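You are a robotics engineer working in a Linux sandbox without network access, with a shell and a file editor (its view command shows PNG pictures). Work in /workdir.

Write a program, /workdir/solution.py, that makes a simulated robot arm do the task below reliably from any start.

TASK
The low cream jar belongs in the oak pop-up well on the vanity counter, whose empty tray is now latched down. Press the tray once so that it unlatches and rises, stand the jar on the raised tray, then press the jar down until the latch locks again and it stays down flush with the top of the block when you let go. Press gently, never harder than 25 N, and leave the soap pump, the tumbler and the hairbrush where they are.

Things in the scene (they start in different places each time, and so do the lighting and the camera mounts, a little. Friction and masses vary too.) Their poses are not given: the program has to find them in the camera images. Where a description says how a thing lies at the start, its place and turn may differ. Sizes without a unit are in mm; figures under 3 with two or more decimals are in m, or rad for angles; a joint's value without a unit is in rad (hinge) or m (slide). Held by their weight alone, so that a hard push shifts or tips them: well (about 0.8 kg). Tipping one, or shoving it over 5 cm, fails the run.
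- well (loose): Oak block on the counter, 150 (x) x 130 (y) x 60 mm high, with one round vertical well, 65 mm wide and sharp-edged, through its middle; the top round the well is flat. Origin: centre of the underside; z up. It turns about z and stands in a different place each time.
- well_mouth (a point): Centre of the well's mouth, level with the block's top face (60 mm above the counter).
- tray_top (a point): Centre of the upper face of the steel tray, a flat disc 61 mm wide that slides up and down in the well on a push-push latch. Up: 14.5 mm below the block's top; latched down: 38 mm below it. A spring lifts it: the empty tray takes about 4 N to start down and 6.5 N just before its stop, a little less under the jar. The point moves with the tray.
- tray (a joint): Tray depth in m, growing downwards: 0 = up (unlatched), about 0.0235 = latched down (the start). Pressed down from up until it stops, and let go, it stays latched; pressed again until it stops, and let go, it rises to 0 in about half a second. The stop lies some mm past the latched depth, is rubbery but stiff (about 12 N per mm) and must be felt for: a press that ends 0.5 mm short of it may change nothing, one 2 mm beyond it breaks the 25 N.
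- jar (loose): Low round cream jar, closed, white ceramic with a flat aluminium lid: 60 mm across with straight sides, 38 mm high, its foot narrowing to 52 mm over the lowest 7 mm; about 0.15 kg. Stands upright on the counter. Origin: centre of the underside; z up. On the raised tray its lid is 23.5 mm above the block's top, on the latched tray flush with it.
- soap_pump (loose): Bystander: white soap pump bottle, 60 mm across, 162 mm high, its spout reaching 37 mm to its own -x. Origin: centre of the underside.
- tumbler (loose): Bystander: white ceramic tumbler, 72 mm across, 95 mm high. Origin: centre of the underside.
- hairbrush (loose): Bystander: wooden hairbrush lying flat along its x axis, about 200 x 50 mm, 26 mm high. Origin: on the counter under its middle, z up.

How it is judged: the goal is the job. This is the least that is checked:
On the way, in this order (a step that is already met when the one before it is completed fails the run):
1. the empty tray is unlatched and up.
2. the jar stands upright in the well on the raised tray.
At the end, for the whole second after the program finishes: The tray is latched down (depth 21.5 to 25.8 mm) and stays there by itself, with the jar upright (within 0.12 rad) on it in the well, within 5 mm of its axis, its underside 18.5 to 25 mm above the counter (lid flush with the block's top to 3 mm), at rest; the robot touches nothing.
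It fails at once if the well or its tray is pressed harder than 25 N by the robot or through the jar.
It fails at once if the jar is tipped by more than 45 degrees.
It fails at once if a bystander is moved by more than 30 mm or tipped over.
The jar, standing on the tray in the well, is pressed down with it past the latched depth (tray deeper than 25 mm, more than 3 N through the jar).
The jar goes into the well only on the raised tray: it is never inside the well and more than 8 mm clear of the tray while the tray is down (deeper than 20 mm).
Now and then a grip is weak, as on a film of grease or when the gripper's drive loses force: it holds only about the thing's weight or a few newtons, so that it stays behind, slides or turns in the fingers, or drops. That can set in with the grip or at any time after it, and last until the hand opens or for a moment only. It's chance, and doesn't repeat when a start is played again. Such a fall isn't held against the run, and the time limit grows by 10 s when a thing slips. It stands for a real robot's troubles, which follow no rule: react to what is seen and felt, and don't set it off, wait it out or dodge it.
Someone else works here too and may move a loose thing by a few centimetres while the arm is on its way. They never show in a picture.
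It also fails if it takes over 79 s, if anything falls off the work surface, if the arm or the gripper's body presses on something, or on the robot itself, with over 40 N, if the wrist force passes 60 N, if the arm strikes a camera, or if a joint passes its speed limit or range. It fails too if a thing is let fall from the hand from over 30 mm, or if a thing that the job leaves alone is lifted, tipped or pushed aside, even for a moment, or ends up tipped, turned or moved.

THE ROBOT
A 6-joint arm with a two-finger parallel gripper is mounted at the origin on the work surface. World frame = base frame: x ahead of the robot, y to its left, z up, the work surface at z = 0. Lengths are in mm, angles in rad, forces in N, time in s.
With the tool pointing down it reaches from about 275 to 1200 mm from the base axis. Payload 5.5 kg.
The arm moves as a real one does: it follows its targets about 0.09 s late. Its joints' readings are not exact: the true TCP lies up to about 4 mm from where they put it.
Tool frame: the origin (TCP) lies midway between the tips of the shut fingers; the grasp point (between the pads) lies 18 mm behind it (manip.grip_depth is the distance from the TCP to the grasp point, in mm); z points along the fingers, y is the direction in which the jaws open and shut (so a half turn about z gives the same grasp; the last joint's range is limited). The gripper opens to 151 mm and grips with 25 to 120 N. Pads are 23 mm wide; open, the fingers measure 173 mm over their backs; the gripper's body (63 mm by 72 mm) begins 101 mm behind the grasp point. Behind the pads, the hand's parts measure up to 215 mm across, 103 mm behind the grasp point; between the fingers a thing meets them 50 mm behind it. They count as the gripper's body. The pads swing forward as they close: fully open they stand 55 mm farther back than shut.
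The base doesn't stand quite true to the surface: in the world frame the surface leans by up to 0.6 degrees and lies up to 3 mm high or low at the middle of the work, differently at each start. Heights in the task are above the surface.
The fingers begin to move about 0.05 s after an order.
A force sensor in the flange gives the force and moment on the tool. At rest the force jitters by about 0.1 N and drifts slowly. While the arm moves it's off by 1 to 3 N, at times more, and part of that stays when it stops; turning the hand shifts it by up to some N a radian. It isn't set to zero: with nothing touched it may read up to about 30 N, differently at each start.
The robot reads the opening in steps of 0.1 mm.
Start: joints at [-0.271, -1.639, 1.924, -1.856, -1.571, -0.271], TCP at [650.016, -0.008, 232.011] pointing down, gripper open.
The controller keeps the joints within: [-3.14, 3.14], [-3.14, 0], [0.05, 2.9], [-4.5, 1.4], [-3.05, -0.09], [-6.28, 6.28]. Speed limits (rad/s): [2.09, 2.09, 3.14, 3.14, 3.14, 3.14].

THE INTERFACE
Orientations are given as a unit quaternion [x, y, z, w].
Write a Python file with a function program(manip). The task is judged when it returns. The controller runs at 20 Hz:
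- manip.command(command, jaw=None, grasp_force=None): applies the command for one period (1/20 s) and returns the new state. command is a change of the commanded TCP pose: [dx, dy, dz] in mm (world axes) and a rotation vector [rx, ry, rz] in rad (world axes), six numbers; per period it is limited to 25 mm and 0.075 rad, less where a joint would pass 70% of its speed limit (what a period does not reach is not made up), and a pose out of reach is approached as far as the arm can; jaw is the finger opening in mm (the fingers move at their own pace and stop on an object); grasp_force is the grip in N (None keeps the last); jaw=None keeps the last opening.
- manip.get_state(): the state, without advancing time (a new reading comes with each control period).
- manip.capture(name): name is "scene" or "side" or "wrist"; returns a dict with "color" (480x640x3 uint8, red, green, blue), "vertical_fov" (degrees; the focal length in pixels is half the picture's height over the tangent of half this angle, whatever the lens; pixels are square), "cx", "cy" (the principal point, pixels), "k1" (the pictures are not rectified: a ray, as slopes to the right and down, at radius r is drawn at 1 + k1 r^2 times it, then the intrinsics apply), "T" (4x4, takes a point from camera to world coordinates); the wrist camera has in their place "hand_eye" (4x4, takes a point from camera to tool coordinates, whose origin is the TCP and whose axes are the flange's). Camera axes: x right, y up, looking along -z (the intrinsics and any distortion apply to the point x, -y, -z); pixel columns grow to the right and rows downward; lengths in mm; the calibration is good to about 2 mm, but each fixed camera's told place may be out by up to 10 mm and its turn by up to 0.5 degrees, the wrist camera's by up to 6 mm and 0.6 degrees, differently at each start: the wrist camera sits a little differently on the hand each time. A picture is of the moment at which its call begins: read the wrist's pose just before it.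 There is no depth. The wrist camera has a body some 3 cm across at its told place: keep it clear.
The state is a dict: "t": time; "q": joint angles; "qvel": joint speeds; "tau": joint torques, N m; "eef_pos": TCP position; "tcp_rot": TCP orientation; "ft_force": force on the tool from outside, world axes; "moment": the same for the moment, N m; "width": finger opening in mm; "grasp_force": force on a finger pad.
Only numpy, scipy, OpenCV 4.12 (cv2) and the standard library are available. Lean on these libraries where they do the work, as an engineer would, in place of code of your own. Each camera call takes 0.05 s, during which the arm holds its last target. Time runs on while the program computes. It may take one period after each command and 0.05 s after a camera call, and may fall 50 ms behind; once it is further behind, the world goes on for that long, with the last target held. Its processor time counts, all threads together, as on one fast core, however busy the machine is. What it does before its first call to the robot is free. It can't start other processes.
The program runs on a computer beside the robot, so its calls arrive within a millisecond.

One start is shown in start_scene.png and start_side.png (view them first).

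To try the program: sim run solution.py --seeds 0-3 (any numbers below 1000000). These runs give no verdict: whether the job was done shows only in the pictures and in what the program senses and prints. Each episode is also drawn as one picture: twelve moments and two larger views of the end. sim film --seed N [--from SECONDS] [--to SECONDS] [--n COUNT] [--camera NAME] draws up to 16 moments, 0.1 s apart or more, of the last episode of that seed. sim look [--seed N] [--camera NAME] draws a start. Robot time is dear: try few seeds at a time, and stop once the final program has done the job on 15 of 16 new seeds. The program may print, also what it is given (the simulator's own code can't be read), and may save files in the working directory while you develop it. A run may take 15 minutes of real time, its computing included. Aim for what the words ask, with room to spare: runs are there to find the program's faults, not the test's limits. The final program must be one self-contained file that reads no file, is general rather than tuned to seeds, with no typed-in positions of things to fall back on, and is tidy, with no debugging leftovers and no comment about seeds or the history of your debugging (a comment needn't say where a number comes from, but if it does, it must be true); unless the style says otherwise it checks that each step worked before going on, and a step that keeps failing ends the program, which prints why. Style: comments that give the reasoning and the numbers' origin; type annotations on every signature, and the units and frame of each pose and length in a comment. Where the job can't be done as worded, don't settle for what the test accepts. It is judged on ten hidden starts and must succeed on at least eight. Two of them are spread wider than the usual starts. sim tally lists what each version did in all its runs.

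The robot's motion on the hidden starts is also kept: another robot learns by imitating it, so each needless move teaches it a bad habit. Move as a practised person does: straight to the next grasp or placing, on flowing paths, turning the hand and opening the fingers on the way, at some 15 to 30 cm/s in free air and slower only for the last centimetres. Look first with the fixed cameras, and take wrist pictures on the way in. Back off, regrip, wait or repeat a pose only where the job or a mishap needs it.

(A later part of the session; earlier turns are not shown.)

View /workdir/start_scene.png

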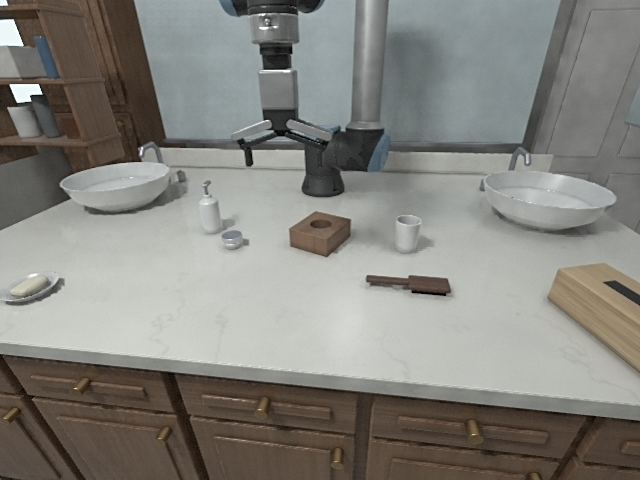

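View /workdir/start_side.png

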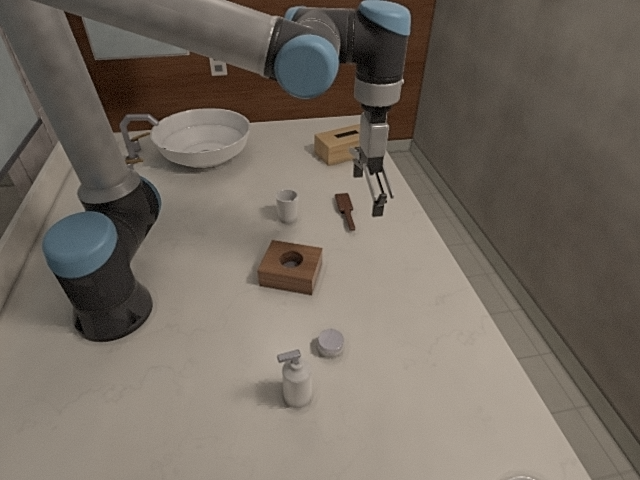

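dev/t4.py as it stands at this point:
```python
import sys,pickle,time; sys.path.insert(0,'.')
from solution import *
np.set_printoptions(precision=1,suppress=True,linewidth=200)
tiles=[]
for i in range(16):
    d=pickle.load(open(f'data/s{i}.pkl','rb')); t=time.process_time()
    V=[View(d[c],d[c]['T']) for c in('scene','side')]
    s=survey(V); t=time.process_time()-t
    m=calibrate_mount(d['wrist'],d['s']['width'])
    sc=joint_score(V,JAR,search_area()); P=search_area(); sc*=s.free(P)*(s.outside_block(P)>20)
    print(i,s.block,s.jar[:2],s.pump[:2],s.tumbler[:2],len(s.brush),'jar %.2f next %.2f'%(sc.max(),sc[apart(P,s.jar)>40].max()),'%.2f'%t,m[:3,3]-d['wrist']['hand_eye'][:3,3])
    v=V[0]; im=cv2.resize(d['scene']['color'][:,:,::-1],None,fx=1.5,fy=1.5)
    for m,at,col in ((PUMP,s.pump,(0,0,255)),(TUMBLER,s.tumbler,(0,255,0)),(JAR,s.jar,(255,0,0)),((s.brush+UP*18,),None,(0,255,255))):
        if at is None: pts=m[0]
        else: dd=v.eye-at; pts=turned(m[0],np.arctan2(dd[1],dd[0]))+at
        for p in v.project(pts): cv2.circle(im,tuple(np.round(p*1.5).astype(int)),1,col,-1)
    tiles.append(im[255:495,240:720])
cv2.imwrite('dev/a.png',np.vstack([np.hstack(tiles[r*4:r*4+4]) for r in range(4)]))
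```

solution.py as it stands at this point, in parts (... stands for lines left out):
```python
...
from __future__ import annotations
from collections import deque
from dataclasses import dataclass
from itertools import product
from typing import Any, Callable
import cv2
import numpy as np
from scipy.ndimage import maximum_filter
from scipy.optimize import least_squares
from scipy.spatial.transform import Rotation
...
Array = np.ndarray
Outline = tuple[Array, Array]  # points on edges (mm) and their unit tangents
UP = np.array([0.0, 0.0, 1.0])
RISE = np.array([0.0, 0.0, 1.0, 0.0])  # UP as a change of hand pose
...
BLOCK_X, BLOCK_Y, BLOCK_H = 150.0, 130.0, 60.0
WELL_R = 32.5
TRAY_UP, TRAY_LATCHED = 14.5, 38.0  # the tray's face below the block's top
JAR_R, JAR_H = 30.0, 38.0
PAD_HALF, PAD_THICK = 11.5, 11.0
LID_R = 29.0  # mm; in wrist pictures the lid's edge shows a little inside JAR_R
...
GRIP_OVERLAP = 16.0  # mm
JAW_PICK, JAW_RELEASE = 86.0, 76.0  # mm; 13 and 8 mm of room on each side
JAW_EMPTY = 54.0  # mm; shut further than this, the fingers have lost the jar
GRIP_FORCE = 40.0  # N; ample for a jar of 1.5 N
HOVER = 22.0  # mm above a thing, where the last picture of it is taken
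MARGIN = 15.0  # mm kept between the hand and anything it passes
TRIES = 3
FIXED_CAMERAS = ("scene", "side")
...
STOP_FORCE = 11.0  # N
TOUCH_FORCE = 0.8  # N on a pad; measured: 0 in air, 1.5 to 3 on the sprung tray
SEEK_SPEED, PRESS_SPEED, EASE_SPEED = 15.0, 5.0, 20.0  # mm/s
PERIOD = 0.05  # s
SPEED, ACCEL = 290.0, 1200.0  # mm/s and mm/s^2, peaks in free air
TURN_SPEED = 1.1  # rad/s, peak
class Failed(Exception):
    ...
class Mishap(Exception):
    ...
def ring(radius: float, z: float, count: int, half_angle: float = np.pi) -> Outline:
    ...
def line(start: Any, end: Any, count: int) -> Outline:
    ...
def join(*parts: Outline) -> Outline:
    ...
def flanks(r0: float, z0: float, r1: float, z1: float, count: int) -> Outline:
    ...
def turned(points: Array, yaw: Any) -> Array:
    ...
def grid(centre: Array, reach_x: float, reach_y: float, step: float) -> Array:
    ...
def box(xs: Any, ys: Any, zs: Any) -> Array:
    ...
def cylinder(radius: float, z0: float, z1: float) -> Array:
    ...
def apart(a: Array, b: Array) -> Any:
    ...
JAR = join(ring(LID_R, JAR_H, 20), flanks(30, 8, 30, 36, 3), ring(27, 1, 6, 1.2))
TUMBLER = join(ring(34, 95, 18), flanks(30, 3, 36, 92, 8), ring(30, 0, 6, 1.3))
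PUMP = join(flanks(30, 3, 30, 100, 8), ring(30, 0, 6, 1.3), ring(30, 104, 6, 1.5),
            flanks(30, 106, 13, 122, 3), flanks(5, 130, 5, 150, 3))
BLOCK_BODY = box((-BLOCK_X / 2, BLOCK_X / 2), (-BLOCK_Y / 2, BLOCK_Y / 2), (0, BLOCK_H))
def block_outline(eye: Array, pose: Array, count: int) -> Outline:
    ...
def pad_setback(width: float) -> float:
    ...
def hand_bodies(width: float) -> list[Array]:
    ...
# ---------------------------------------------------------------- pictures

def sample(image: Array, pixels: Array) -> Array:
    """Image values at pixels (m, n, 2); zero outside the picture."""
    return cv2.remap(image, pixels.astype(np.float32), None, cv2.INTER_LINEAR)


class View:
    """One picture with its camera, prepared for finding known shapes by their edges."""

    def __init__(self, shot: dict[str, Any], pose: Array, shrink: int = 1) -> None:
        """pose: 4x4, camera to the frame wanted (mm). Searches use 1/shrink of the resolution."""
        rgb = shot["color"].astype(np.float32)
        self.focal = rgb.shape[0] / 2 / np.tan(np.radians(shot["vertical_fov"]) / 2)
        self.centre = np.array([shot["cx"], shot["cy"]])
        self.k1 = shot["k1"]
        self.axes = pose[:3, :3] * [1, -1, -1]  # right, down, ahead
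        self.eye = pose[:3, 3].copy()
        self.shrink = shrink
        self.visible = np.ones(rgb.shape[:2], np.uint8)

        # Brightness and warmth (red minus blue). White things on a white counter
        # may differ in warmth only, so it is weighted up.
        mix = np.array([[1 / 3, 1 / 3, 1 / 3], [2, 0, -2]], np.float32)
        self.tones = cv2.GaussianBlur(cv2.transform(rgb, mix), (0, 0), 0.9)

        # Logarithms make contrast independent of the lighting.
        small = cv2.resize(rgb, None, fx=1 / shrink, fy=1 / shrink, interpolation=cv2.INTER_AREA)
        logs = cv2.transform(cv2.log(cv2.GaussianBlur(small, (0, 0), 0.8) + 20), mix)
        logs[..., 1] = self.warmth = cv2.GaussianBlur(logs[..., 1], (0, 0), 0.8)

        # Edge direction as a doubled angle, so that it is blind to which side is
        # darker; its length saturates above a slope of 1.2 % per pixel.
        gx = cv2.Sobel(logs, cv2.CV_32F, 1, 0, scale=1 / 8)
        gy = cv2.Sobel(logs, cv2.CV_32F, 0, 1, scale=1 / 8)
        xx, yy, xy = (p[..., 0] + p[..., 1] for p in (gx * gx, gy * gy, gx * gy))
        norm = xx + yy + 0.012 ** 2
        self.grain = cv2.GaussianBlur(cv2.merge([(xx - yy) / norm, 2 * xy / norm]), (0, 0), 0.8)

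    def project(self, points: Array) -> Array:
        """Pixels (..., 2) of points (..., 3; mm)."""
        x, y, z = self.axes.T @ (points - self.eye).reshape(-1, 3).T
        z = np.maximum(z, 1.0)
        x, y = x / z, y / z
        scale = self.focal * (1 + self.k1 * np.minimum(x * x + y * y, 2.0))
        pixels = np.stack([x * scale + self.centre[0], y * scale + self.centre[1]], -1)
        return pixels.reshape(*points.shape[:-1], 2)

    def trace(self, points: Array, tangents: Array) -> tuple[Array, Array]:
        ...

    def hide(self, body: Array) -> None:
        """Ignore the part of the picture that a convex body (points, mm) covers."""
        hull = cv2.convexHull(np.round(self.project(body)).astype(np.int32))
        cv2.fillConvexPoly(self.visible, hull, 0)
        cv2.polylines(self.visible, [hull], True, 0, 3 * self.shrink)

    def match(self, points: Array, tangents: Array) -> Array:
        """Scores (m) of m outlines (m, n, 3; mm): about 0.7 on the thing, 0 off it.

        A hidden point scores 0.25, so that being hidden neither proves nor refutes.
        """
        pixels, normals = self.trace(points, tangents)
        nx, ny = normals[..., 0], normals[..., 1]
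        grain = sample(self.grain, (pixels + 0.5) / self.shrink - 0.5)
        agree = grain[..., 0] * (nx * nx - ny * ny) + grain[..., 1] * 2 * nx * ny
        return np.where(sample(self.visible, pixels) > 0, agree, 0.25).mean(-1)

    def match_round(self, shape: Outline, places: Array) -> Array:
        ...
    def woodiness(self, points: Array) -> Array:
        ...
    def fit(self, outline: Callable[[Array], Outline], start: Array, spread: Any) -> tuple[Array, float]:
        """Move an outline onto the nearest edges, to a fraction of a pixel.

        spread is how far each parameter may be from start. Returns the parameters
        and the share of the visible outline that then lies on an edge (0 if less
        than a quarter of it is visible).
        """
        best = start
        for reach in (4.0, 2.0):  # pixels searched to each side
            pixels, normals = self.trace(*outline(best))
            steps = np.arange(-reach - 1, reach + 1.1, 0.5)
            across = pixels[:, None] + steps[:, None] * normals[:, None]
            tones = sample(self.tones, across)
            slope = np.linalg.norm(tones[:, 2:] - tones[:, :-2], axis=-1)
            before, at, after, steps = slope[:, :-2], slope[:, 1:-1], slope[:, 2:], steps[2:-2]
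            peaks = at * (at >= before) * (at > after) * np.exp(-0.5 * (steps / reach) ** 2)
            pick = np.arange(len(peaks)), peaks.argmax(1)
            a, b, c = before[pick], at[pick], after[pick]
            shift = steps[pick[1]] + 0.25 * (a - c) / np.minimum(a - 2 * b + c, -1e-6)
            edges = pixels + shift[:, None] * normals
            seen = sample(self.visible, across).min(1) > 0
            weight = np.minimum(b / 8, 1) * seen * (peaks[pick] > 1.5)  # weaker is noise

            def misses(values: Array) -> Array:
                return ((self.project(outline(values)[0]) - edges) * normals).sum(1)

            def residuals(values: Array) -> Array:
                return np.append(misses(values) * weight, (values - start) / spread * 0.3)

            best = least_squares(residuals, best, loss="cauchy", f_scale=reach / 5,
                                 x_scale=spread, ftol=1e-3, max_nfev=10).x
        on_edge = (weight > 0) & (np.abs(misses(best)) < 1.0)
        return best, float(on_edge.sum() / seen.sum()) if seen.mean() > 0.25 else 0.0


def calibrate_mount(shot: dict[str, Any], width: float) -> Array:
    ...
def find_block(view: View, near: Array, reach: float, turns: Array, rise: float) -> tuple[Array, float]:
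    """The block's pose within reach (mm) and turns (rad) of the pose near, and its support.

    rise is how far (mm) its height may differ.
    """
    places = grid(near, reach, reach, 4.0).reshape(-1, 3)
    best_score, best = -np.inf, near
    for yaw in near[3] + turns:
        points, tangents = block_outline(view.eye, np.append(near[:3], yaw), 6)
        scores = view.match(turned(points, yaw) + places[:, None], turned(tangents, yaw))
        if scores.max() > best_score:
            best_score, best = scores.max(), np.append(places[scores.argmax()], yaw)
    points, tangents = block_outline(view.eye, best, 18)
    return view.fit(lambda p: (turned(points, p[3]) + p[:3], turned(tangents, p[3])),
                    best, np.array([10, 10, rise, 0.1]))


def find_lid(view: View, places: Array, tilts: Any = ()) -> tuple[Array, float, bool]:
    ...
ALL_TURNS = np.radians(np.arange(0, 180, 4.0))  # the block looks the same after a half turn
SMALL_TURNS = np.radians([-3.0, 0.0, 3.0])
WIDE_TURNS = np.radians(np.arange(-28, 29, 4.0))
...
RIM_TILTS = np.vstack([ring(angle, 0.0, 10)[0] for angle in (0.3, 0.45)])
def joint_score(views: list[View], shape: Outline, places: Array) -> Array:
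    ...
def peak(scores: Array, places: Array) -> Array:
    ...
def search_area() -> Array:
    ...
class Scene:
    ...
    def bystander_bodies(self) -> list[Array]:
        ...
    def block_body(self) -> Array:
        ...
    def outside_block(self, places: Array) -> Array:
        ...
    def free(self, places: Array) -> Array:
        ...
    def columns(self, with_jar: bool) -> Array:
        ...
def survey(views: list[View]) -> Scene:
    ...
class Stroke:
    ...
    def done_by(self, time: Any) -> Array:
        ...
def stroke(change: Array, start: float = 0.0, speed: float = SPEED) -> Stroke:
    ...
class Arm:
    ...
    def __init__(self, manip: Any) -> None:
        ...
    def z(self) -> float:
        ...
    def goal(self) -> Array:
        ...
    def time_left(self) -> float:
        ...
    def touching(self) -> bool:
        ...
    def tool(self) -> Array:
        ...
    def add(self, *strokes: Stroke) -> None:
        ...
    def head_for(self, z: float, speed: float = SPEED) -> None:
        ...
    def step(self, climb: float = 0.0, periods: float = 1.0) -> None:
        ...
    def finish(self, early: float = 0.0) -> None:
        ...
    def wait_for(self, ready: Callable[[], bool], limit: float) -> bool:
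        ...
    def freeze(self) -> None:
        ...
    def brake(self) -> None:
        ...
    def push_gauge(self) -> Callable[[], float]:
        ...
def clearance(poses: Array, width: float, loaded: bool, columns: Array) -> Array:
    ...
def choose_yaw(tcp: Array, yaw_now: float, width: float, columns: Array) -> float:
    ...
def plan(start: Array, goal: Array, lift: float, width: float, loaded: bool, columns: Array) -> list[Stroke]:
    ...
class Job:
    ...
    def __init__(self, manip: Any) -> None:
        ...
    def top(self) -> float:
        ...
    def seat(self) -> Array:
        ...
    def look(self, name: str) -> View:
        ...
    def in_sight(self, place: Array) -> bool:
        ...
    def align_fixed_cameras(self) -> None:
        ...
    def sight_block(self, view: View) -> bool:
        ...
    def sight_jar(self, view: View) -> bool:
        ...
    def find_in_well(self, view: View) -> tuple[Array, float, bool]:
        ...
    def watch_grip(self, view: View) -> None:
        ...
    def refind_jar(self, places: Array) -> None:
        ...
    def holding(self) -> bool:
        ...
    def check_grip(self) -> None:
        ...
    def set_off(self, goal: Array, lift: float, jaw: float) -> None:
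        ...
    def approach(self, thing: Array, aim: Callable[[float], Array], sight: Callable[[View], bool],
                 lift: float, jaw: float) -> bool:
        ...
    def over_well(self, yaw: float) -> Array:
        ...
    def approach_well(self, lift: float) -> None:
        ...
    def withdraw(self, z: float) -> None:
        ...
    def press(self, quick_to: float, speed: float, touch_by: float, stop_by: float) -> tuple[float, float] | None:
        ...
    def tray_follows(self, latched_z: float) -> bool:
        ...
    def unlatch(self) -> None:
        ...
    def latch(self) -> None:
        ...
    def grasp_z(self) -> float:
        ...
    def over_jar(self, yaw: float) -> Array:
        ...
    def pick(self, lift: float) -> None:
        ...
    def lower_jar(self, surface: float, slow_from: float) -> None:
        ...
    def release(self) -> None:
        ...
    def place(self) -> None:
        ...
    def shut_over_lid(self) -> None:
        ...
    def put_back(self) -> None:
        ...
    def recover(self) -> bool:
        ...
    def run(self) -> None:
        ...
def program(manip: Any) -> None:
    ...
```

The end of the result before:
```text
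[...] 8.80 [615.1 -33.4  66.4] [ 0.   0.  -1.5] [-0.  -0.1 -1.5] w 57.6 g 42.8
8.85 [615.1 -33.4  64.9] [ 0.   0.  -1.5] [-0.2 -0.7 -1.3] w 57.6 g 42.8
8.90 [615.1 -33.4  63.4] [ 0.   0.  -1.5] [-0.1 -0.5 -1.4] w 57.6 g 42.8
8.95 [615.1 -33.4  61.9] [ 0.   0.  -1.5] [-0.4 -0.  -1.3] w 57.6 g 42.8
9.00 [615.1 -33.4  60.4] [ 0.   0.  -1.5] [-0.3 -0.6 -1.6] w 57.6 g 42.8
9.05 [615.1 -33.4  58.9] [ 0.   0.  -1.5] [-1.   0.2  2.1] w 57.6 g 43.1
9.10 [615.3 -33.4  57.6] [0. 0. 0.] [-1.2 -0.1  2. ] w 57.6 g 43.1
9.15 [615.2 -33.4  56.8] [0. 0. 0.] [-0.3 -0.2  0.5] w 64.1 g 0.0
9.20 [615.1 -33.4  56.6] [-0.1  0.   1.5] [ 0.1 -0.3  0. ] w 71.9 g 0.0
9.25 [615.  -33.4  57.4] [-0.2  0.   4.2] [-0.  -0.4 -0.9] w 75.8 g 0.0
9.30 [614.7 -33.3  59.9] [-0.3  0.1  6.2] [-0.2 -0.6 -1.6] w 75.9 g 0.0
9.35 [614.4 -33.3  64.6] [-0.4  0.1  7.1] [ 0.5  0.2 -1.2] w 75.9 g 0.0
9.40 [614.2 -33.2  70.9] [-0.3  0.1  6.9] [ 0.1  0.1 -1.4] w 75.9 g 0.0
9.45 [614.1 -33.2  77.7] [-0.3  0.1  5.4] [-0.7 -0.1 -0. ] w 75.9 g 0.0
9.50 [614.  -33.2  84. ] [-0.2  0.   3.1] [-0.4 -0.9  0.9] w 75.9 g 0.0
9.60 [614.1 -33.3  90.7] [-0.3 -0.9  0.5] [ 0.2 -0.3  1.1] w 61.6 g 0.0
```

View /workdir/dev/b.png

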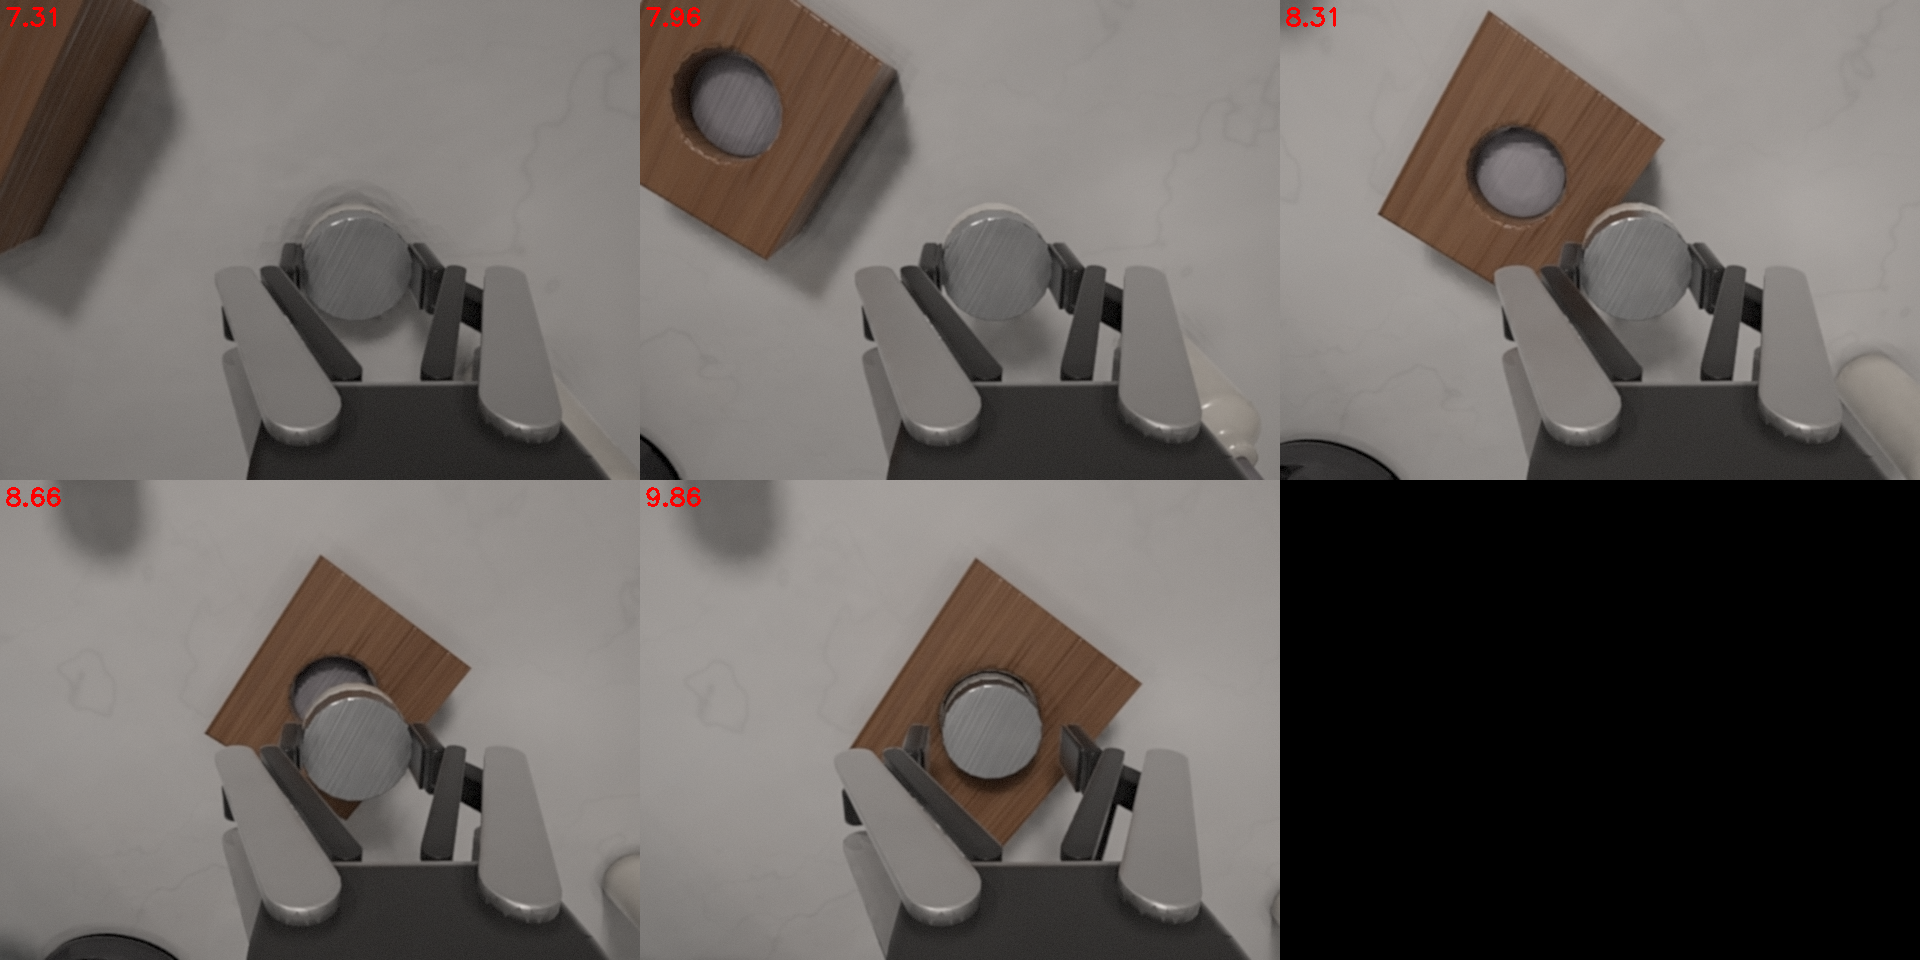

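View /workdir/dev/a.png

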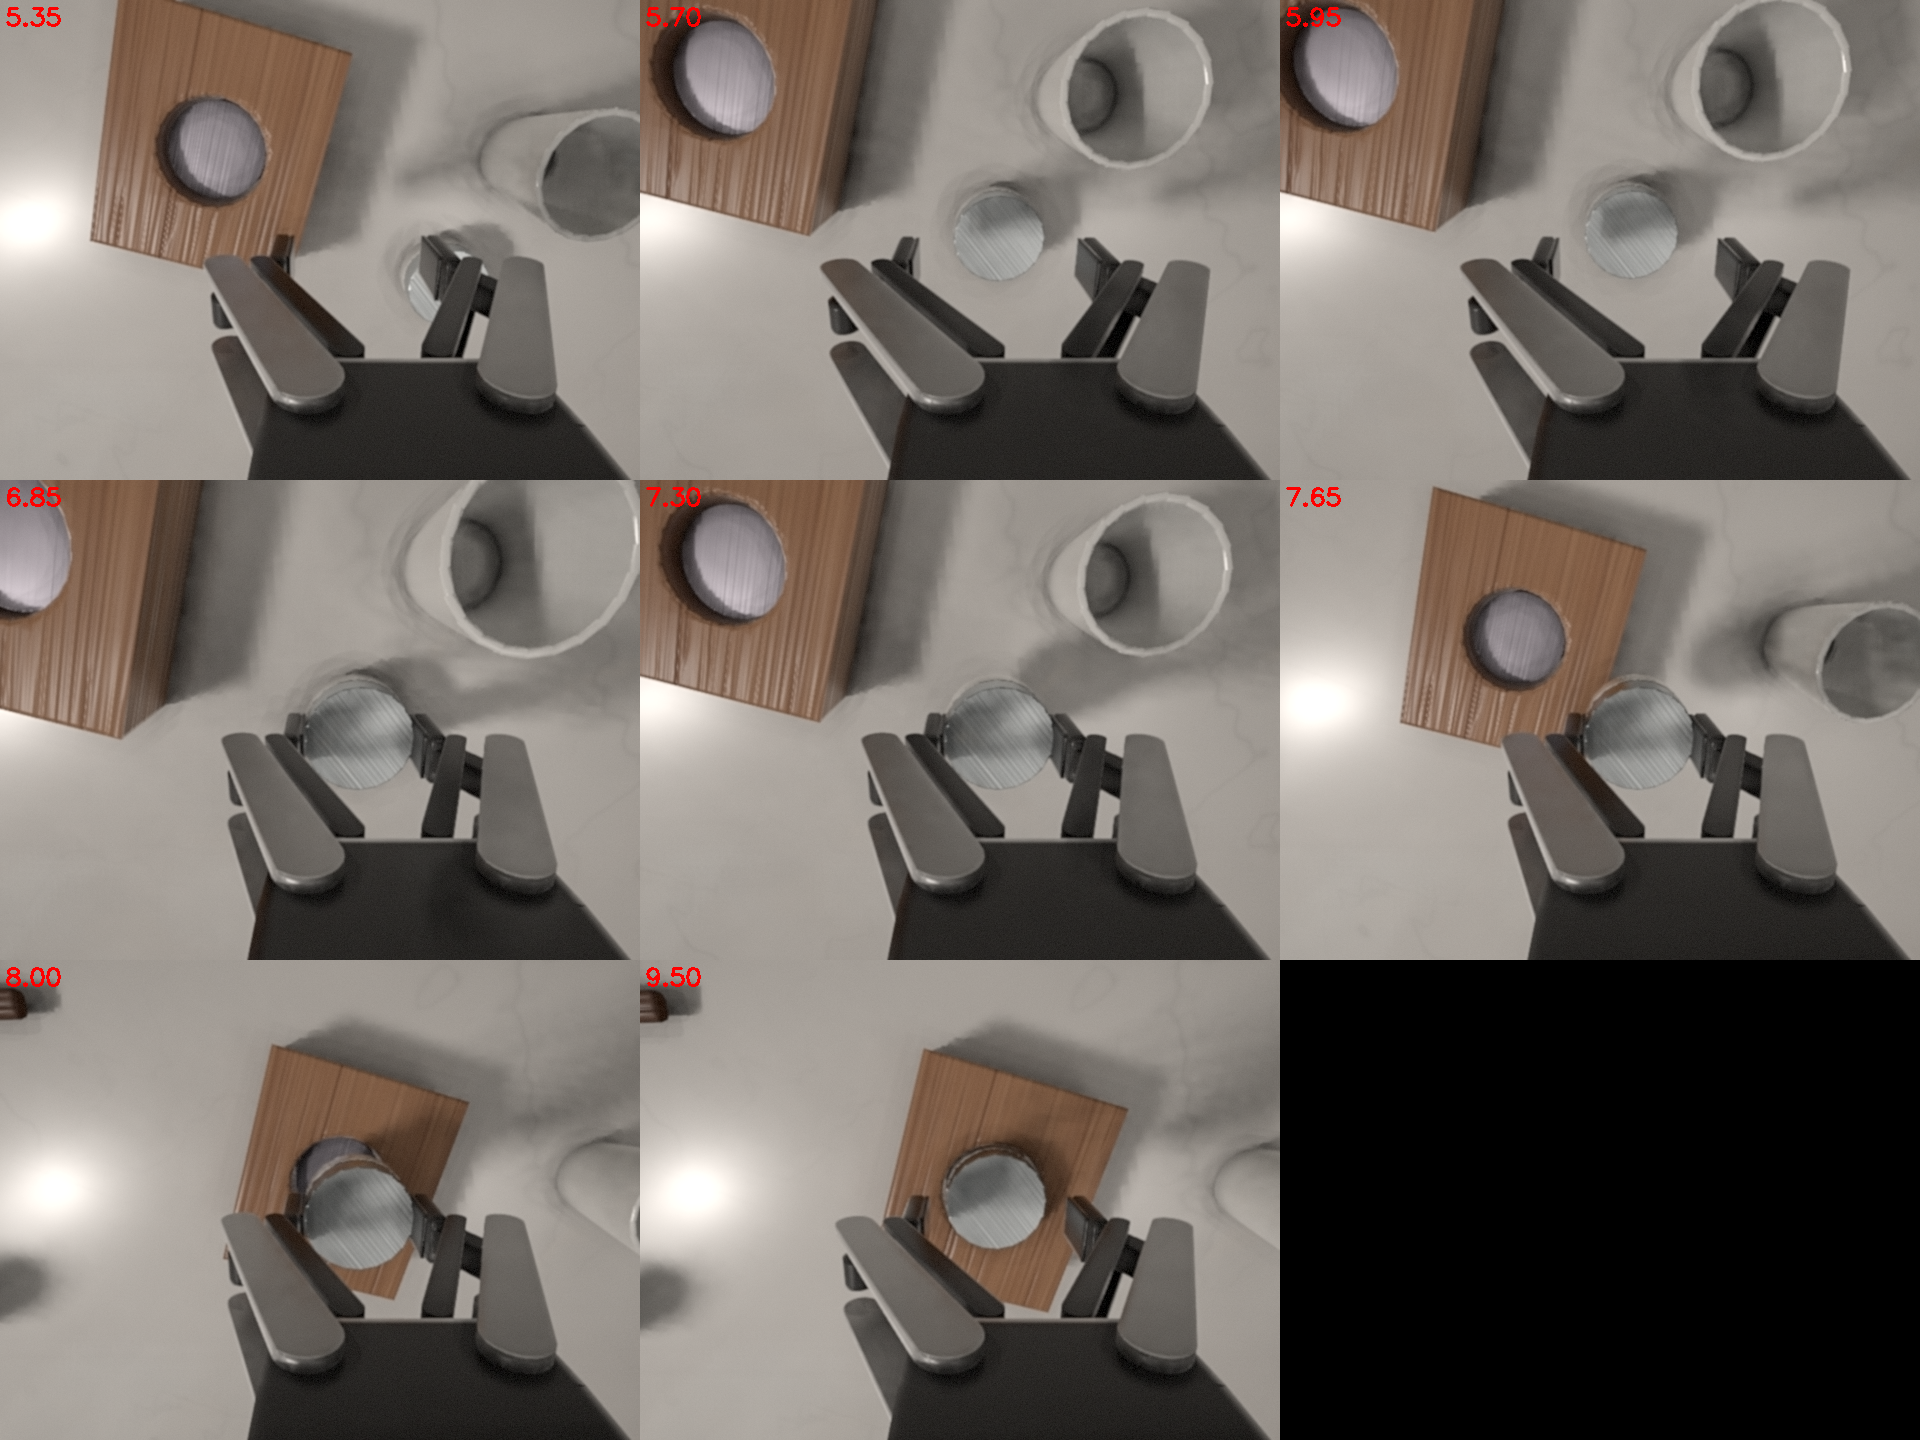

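```bash
cd /workdir; python3 - <<'E'
s=open('solution.py').read()
a=s.index("        # Edge direction as a doubled"); b=s.index("    def project(")
s=s[:a]+'''        # faint counts any edge steeper than about 1 % a pixel, as white on white needs.
        # bold counts only steep changes of warmth: the block's outline, not its grain.
        gx = cv2.Sobel(logs, cv2.CV_32F, 1, 0, scale=1 / 8)
        gy = cv2.Sobel(logs, cv2.CV_32F, 0, 1, scale=1 / 8)
        products = gx * gx, gy * gy, gx * gy
        self.faint = edge_field(*(p[..., 0] + p[..., 1] for p in products), 0.012)
        self.bold = edge_field(*(p[..., 1] for p in products), 0.15)

'''+s[b:]
s=s.replace('''class View:''','''def edge_field(xx: Array, yy: Array, xy: Array, floor: float) -> Array:
    """Edge directions from the products of a picture's slopes, saturating above floor.

    They are vectors of twice the angle, and so blind to which side is darker.
    """
    norm = xx + yy + floor ** 2
    return cv2.GaussianBlur(cv2.merge([(xx - yy) / norm, 2 * xy / norm]), (0, 0), 0.8)


class View:''')
s=s.replace("def match(self, points: Array, tangents: Array) -> Array:","def match(self, points: Array, tangents: Array, bold: bool = False) -> Array:")
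s=s.replace('''        grain = sample(self.grain, (pixels + 0.5) / self.shrink - 0.5)
        agree = grain[..., 0] * (nx * nx - ny * ny) + grain[..., 1] * 2 * nx * ny''','''        field = sample(self.bold if bold else self.faint, (pixels + 0.5) / self.shrink - 0.5)
        agree = field[..., 0] * (nx * nx - ny * ny) + field[..., 1] * 2 * nx * ny''')
s=s.replace("places[:, None], turned(tangents, yaw))\n        if scores.max() > best_score","places[:, None], turned(tangents, yaw), bold=True)\n        if scores.max() > best_score")
s=s.replace("for reach in (4.0, 2.0):","for reach in (5.0, 2.0):")
open('solution.py','w').write(s)
E
cat > dev/t6.py <<'E'
import sys,pickle,time; sys.path.insert(0,'.')
from solution import *
np.set_printoptions(precision=1,suppress=True,linewidth=200)
def view(L,st,c):
    tool=np.eye(4);tool[:3,:3]=Rotation.from_quat(st['tcp_rot']).as_matrix();tool[:3,3]=st['eef_pos']
    v=View(c,tool@L['mount'],2)
    for b in hand_bodies(st['width']): v.hide(b@tool[:3,:3].T+tool[:3,3])
    return v,tool
if __name__=='__main__':
  rng=np.random.default_rng(0); tiles=[]
  for sd in sys.argv[1:]:
    L=pickle.load(open(f'data/run{sd}.pkl','rb')); B=L['scene']['block']
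    for n,st,c in L['pics'][3:]:
        if n!='wrist' or apart(st['eef_pos'],B)>190: continue
        v,tool=view(L,st,c)
        if 54<st['width']<80: v.hide(st['eef_pos']+cylinder(31,-17,22))
        R=[find_block(v,B+np.append(rng.uniform(-30,30,2),[0,rng.uniform(-.04,.04)]),48,np.zeros(1),.01) for _ in range(12)]
        P=np.array([r[0] for r in R]); m=np.median(P,0)
        print(sd,'%.2f'%st['t'],m*[1,1,1,57.3],'dev',np.sort(apart(P,m))[-3:],'sup',np.sort([r[1] for r in R])[[0,1,6]].round(2).tolist())
        if st['grasp_force']>5:
            im=c['color'][:,:,::-1].copy(); im[v.visible==0]//=2
            tiles.append(cv2.resize(im[170:350,260:450],None,fx=2,fy=2))
  tiles=tiles[:15]; tiles+=[tiles[0]*0]*(15-len(tiles))
  cv2.imwrite('dev/a.png',np.vstack([np.hstack(tiles[r*5:r*5+5]) for r in range(3)]))
E
python3 dev/t6.py 0 1 2 3 5; python3 dev/t4.py | cut -c1-130 >/tmp/t4; cat /tmp/t4;  python3 dev/t6.py 0 1 2 3 5 >/dev/null
```

View /workdir/dev/a.png

```text
0 1.14 [585.6  75.2   0.9 146.6] dev [0.1 0.1 0.1] sup [0.85, 0.86, 0.88]
0 1.59 [586.5  73.7   0.9 146.5] dev [0.  0.  0.1] sup [0.92, 0.92, 0.93]
0 5.54 [586.9  75.    0.9 146.3] dev [0.1 0.3 0.9] sup [0.6, 0.69, 0.72]
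0 7.99 [587.3  75.1   0.9 146.4] dev [0.  0.1 0.1] sup [0.9, 0.9, 0.92]
0 8.39 [587.3  74.    0.9 146.2] dev [0.1 0.1 0.1] sup [0.69, 0.72, 0.76]
0 9.79 [587.   74.    0.9 146.3] dev [0.1 0.1 0.1] sup [0.73, 0.77, 0.78]
1 1.52 [447.6 133.5  -1.1  30.4] dev [0.1 0.1 0.1] sup [0.82, 0.82, 0.84]
1 1.97 [448.9 133.   -1.1  30.6] dev [0.  0.1 0.1] sup [0.68, 0.68, 0.69]
1 4.82 [449.3 132.7  -1.1  30.7] dev [0.1 0.1 0.1] sup [0.66, 0.66, 0.67]
1 5.22 [449.2 132.7  -1.1  30.7] dev [0.  0.  0.1] sup [0.66, 0.66, 0.67]
1 5.62 [448.4 132.6  -1.1  30.4] dev [0.1 0.1 0.1] sup [0.71, 0.73, 0.74]
1 8.72 [448.1 132.5  -1.1  30.5] dev [0.1 0.1 0.1] sup [0.69, 0.69, 0.71]
1 9.12 [449.2 132.5  -1.1  30.7] dev [0. 0. 0.] sup [0.67, 0.71, 0.73]
1 9.42 [449.2 132.6  -1.1  30.7] dev [0.1 0.1 0.1] sup [0.64, 0.67, 0.69]
2 1.52 [423.8 -40.5  -3.2 151.2] dev [0.1 0.1 0.1] sup [0.86, 0.91, 0.93]
2 1.93 [424.8 -40.8  -3.2 151.2] dev [0.1 0.1 0.1] sup [0.67, 0.69, 0.72]
2 2.17 [424.8 -41.   -3.2 151.3] dev [0.1 0.2 0.2] sup [0.91, 0.91, 0.93]
2 5.78 [426.  -41.9  -3.2 151.3] dev [0. 0. 0.] sup [0.87, 0.88, 0.9]
2 7.78 [426.9 -39.1  -3.2 151.1] dev [0.1 0.1 0.1] sup [0.72, 0.73, 0.78]
2 8.12 [425.9 -39.3  -3.2 151.3] dev [0. 0. 0.] sup [0.9, 0.9, 0.91]
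2 8.47 [425.4 -40.4  -3.2 151.2] dev [0. 0. 0.] sup [0.93, 0.93, 0.94]
2 9.88 [425.4 -40.9  -3.2 151.2] dev [0.  0.1 0.1] sup [0.89, 0.91, 0.93]
3 1.46 [435.   56.7  -5.    5.5] dev [0.1 0.2 0.2] sup [0.0, 0.0, 0.0]
3 1.86 [435.6  56.2  -5.    5.2] dev [0.  0.  0.1] sup [0.9, 0.9, 0.91]
3 5.81 [436.4  56.9  -5.    5.3] dev [0.1 1.1 1.1] sup [0.7, 0.7, 0.71]
3 7.96 [435.9  56.4  -5.    5.2] dev [0.1 0.1 0.1] sup [0.55, 0.57, 0.59]
3 8.31 [436.1  55.9  -5.    5.2] dev [0. 0. 0.] sup [0.84, 0.85, 0.88]
3 8.66 [435.8  55.3  -5.    5.2] dev [0. 0. 0.] sup [0.92, 0.92, 0.93]
3 9.86 [436.   55.1  -5.    5.2] dev [0.  0.1 0.1] sup [0.93, 0.95, 0.96]
5 1.10 [612.9 -33.   -4.1 164.5] dev [0.  0.1 0.1] sup [0.87, 0.87, 0.87]
5 1.55 [613.3 -33.3  -4.1 164.6] dev [0.  0.  0.1] sup [0.93, 0.94, 0.96]
5 5.35 [614.3 -33.1  -4.1 164.4] dev [0.1 0.3 0.4] sup [0.82, 0.85, 0.89]
5 5.70 [615.  -33.4  -4.1 164.3] dev [ 0.1  0.7 72.4] sup [0.46, 0.55, 0.69]
5 5.95 [615.1 -33.4  -4.1 164.3] dev [0.  0.1 0.1] sup [0.68, 0.7, 0.72]
5 6.85 [614.8 -33.4  -4.1 164.3] dev [69.6 73.1 82.3] sup [0.0, 0.0, 0.68]
5 7.30 [614.9 -33.1  -4.1 164.3] dev [ 0.7 73.3 74. ] sup [0.31, 0.46, 0.63]
5 7.65 [614.4 -33.1  -4.1 164.4] dev [0.  0.  0.1] sup [0.89, 0.9, 0.91]
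5 8.00 [613.5 -33.1  -4.1 164.5] dev [0.  0.1 0.1] sup [0.94, 0.94, 0.96]
5 9.50 [613.3 -33.3  -4.1 164.6] dev [0. 0. 0.] sup [0.95, 0.95, 0.97]
0 [573.8  72.6   0.    2.6] [ 553.5 -169. ] [527.5 357.5] [ 599.  -266.5] 43 jar 1.16 next 0.66 1.64 [ 3.9 -2.2  3.6]
1 [458.6 128.6  -0.    0.5] [404.  435.5] [ 625.  -227.5] [ 462.5 -299. ] 53 jar 1.18 next 0.59 1.73 [2.9 3.5 3.4]
2 [438.1 -32.3  -0.    2.7] [ 436.5 -240.5] [ 638. -195.] [495.  357.5] 42 jar 1.17 next 0.70 1.71 [ 5.4 -2.1  1.7]
3 [444.7  53.4  -0.    0.1] [ 508.  -188.5] [ 488.5 -312. ] [488.5 318.5] 48 jar 1.15 next 0.66 2.04 [ 0.6 -0.9  4.5]
4 [495.5  59.    0.    2.6] [475.5 448.5] [ 638. -234.] [ 482.  -305.5] 38 jar 1.27 next 0.62 1.87 [-0.2 -0.8 -3. ]
5 [613.5 -32.1  -0.    2.9] [ 514.5 -195. ] [475.5 318.5] [ 612. -247.] 53 jar 1.25 next 0.62 1.91 [-3.5 -2.5 -0.4]
6 [526.1 135.2   0.    3. ] [ 443.  -305.5] [ 638.  -253.5] [553.5 344.5] 46 jar 1.00 next 0.68 1.90 [ 1.1 -2.9  5.3]
7 [466.4 150.4   0.    2.8] [ 599. -299.] [ 430.  -318.5] [456. 403.] 50 jar 1.40 next 0.66 1.84 [1.4 0.2 2.6]
8 [560.4  35.5  -0.    0.3] [ 404.  -279.5] [ 579.5 -214.5] [521.  344.5] 56 jar 0.88 next 0.70 1.81 [2.5 0.8 3.1]
9 [468.9   3.9  -0.    0.3] [547. 377.] [ 391. -325.] [ 599. -195.] 47 jar 1.15 next 0.72 1.83 [ 0.7 -3.5  3.4]
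10 [493.4 -25.1  -0.    2.7] [ 469. -312.] [ 631.5 -234. ] [456. 312.] 33 jar 0.78 next 0.78 1.91 [ 4.7  3.2 -0.7]
11 [503.3  -0.1  -0.    2.6] [ 696.5 -162.5] [436.5 325. ] [ 501.5 -305.5] 52 jar 1.22 next 0.73 1.80 [ 5.7 -3.2  0.4]
12 [592.6 147.7  -0.    2.8] [566.5 305.5] [ 612. -247.] [ 443. -260.] 51 jar 1.11 next 0.74 1.86 [-0.7 -0.6  4.8]
13 [578.7 -10.8  -0.    2.9] [566.5 279.5] [ 475.5 -279.5] [ 599.  -266.5] 52 jar 1.29 next 0.64 1.69 [ 0.8 -4.2  4.5]
14 [529.   98.1  -0.    0.4] [ 560.  -240.5] [ 651. -208.] [469. 312.] 63 jar 0.96 next 0.63 1.65 [ 4.  -2.3  2.1]
15 [501.8 130.1  -0.    2.6] [ 469. -338.] [475.5 305.5] [ 612. -221.] 55 jar 1.07 next 0.66 1.70 [0.9 4.4 4.7]
```

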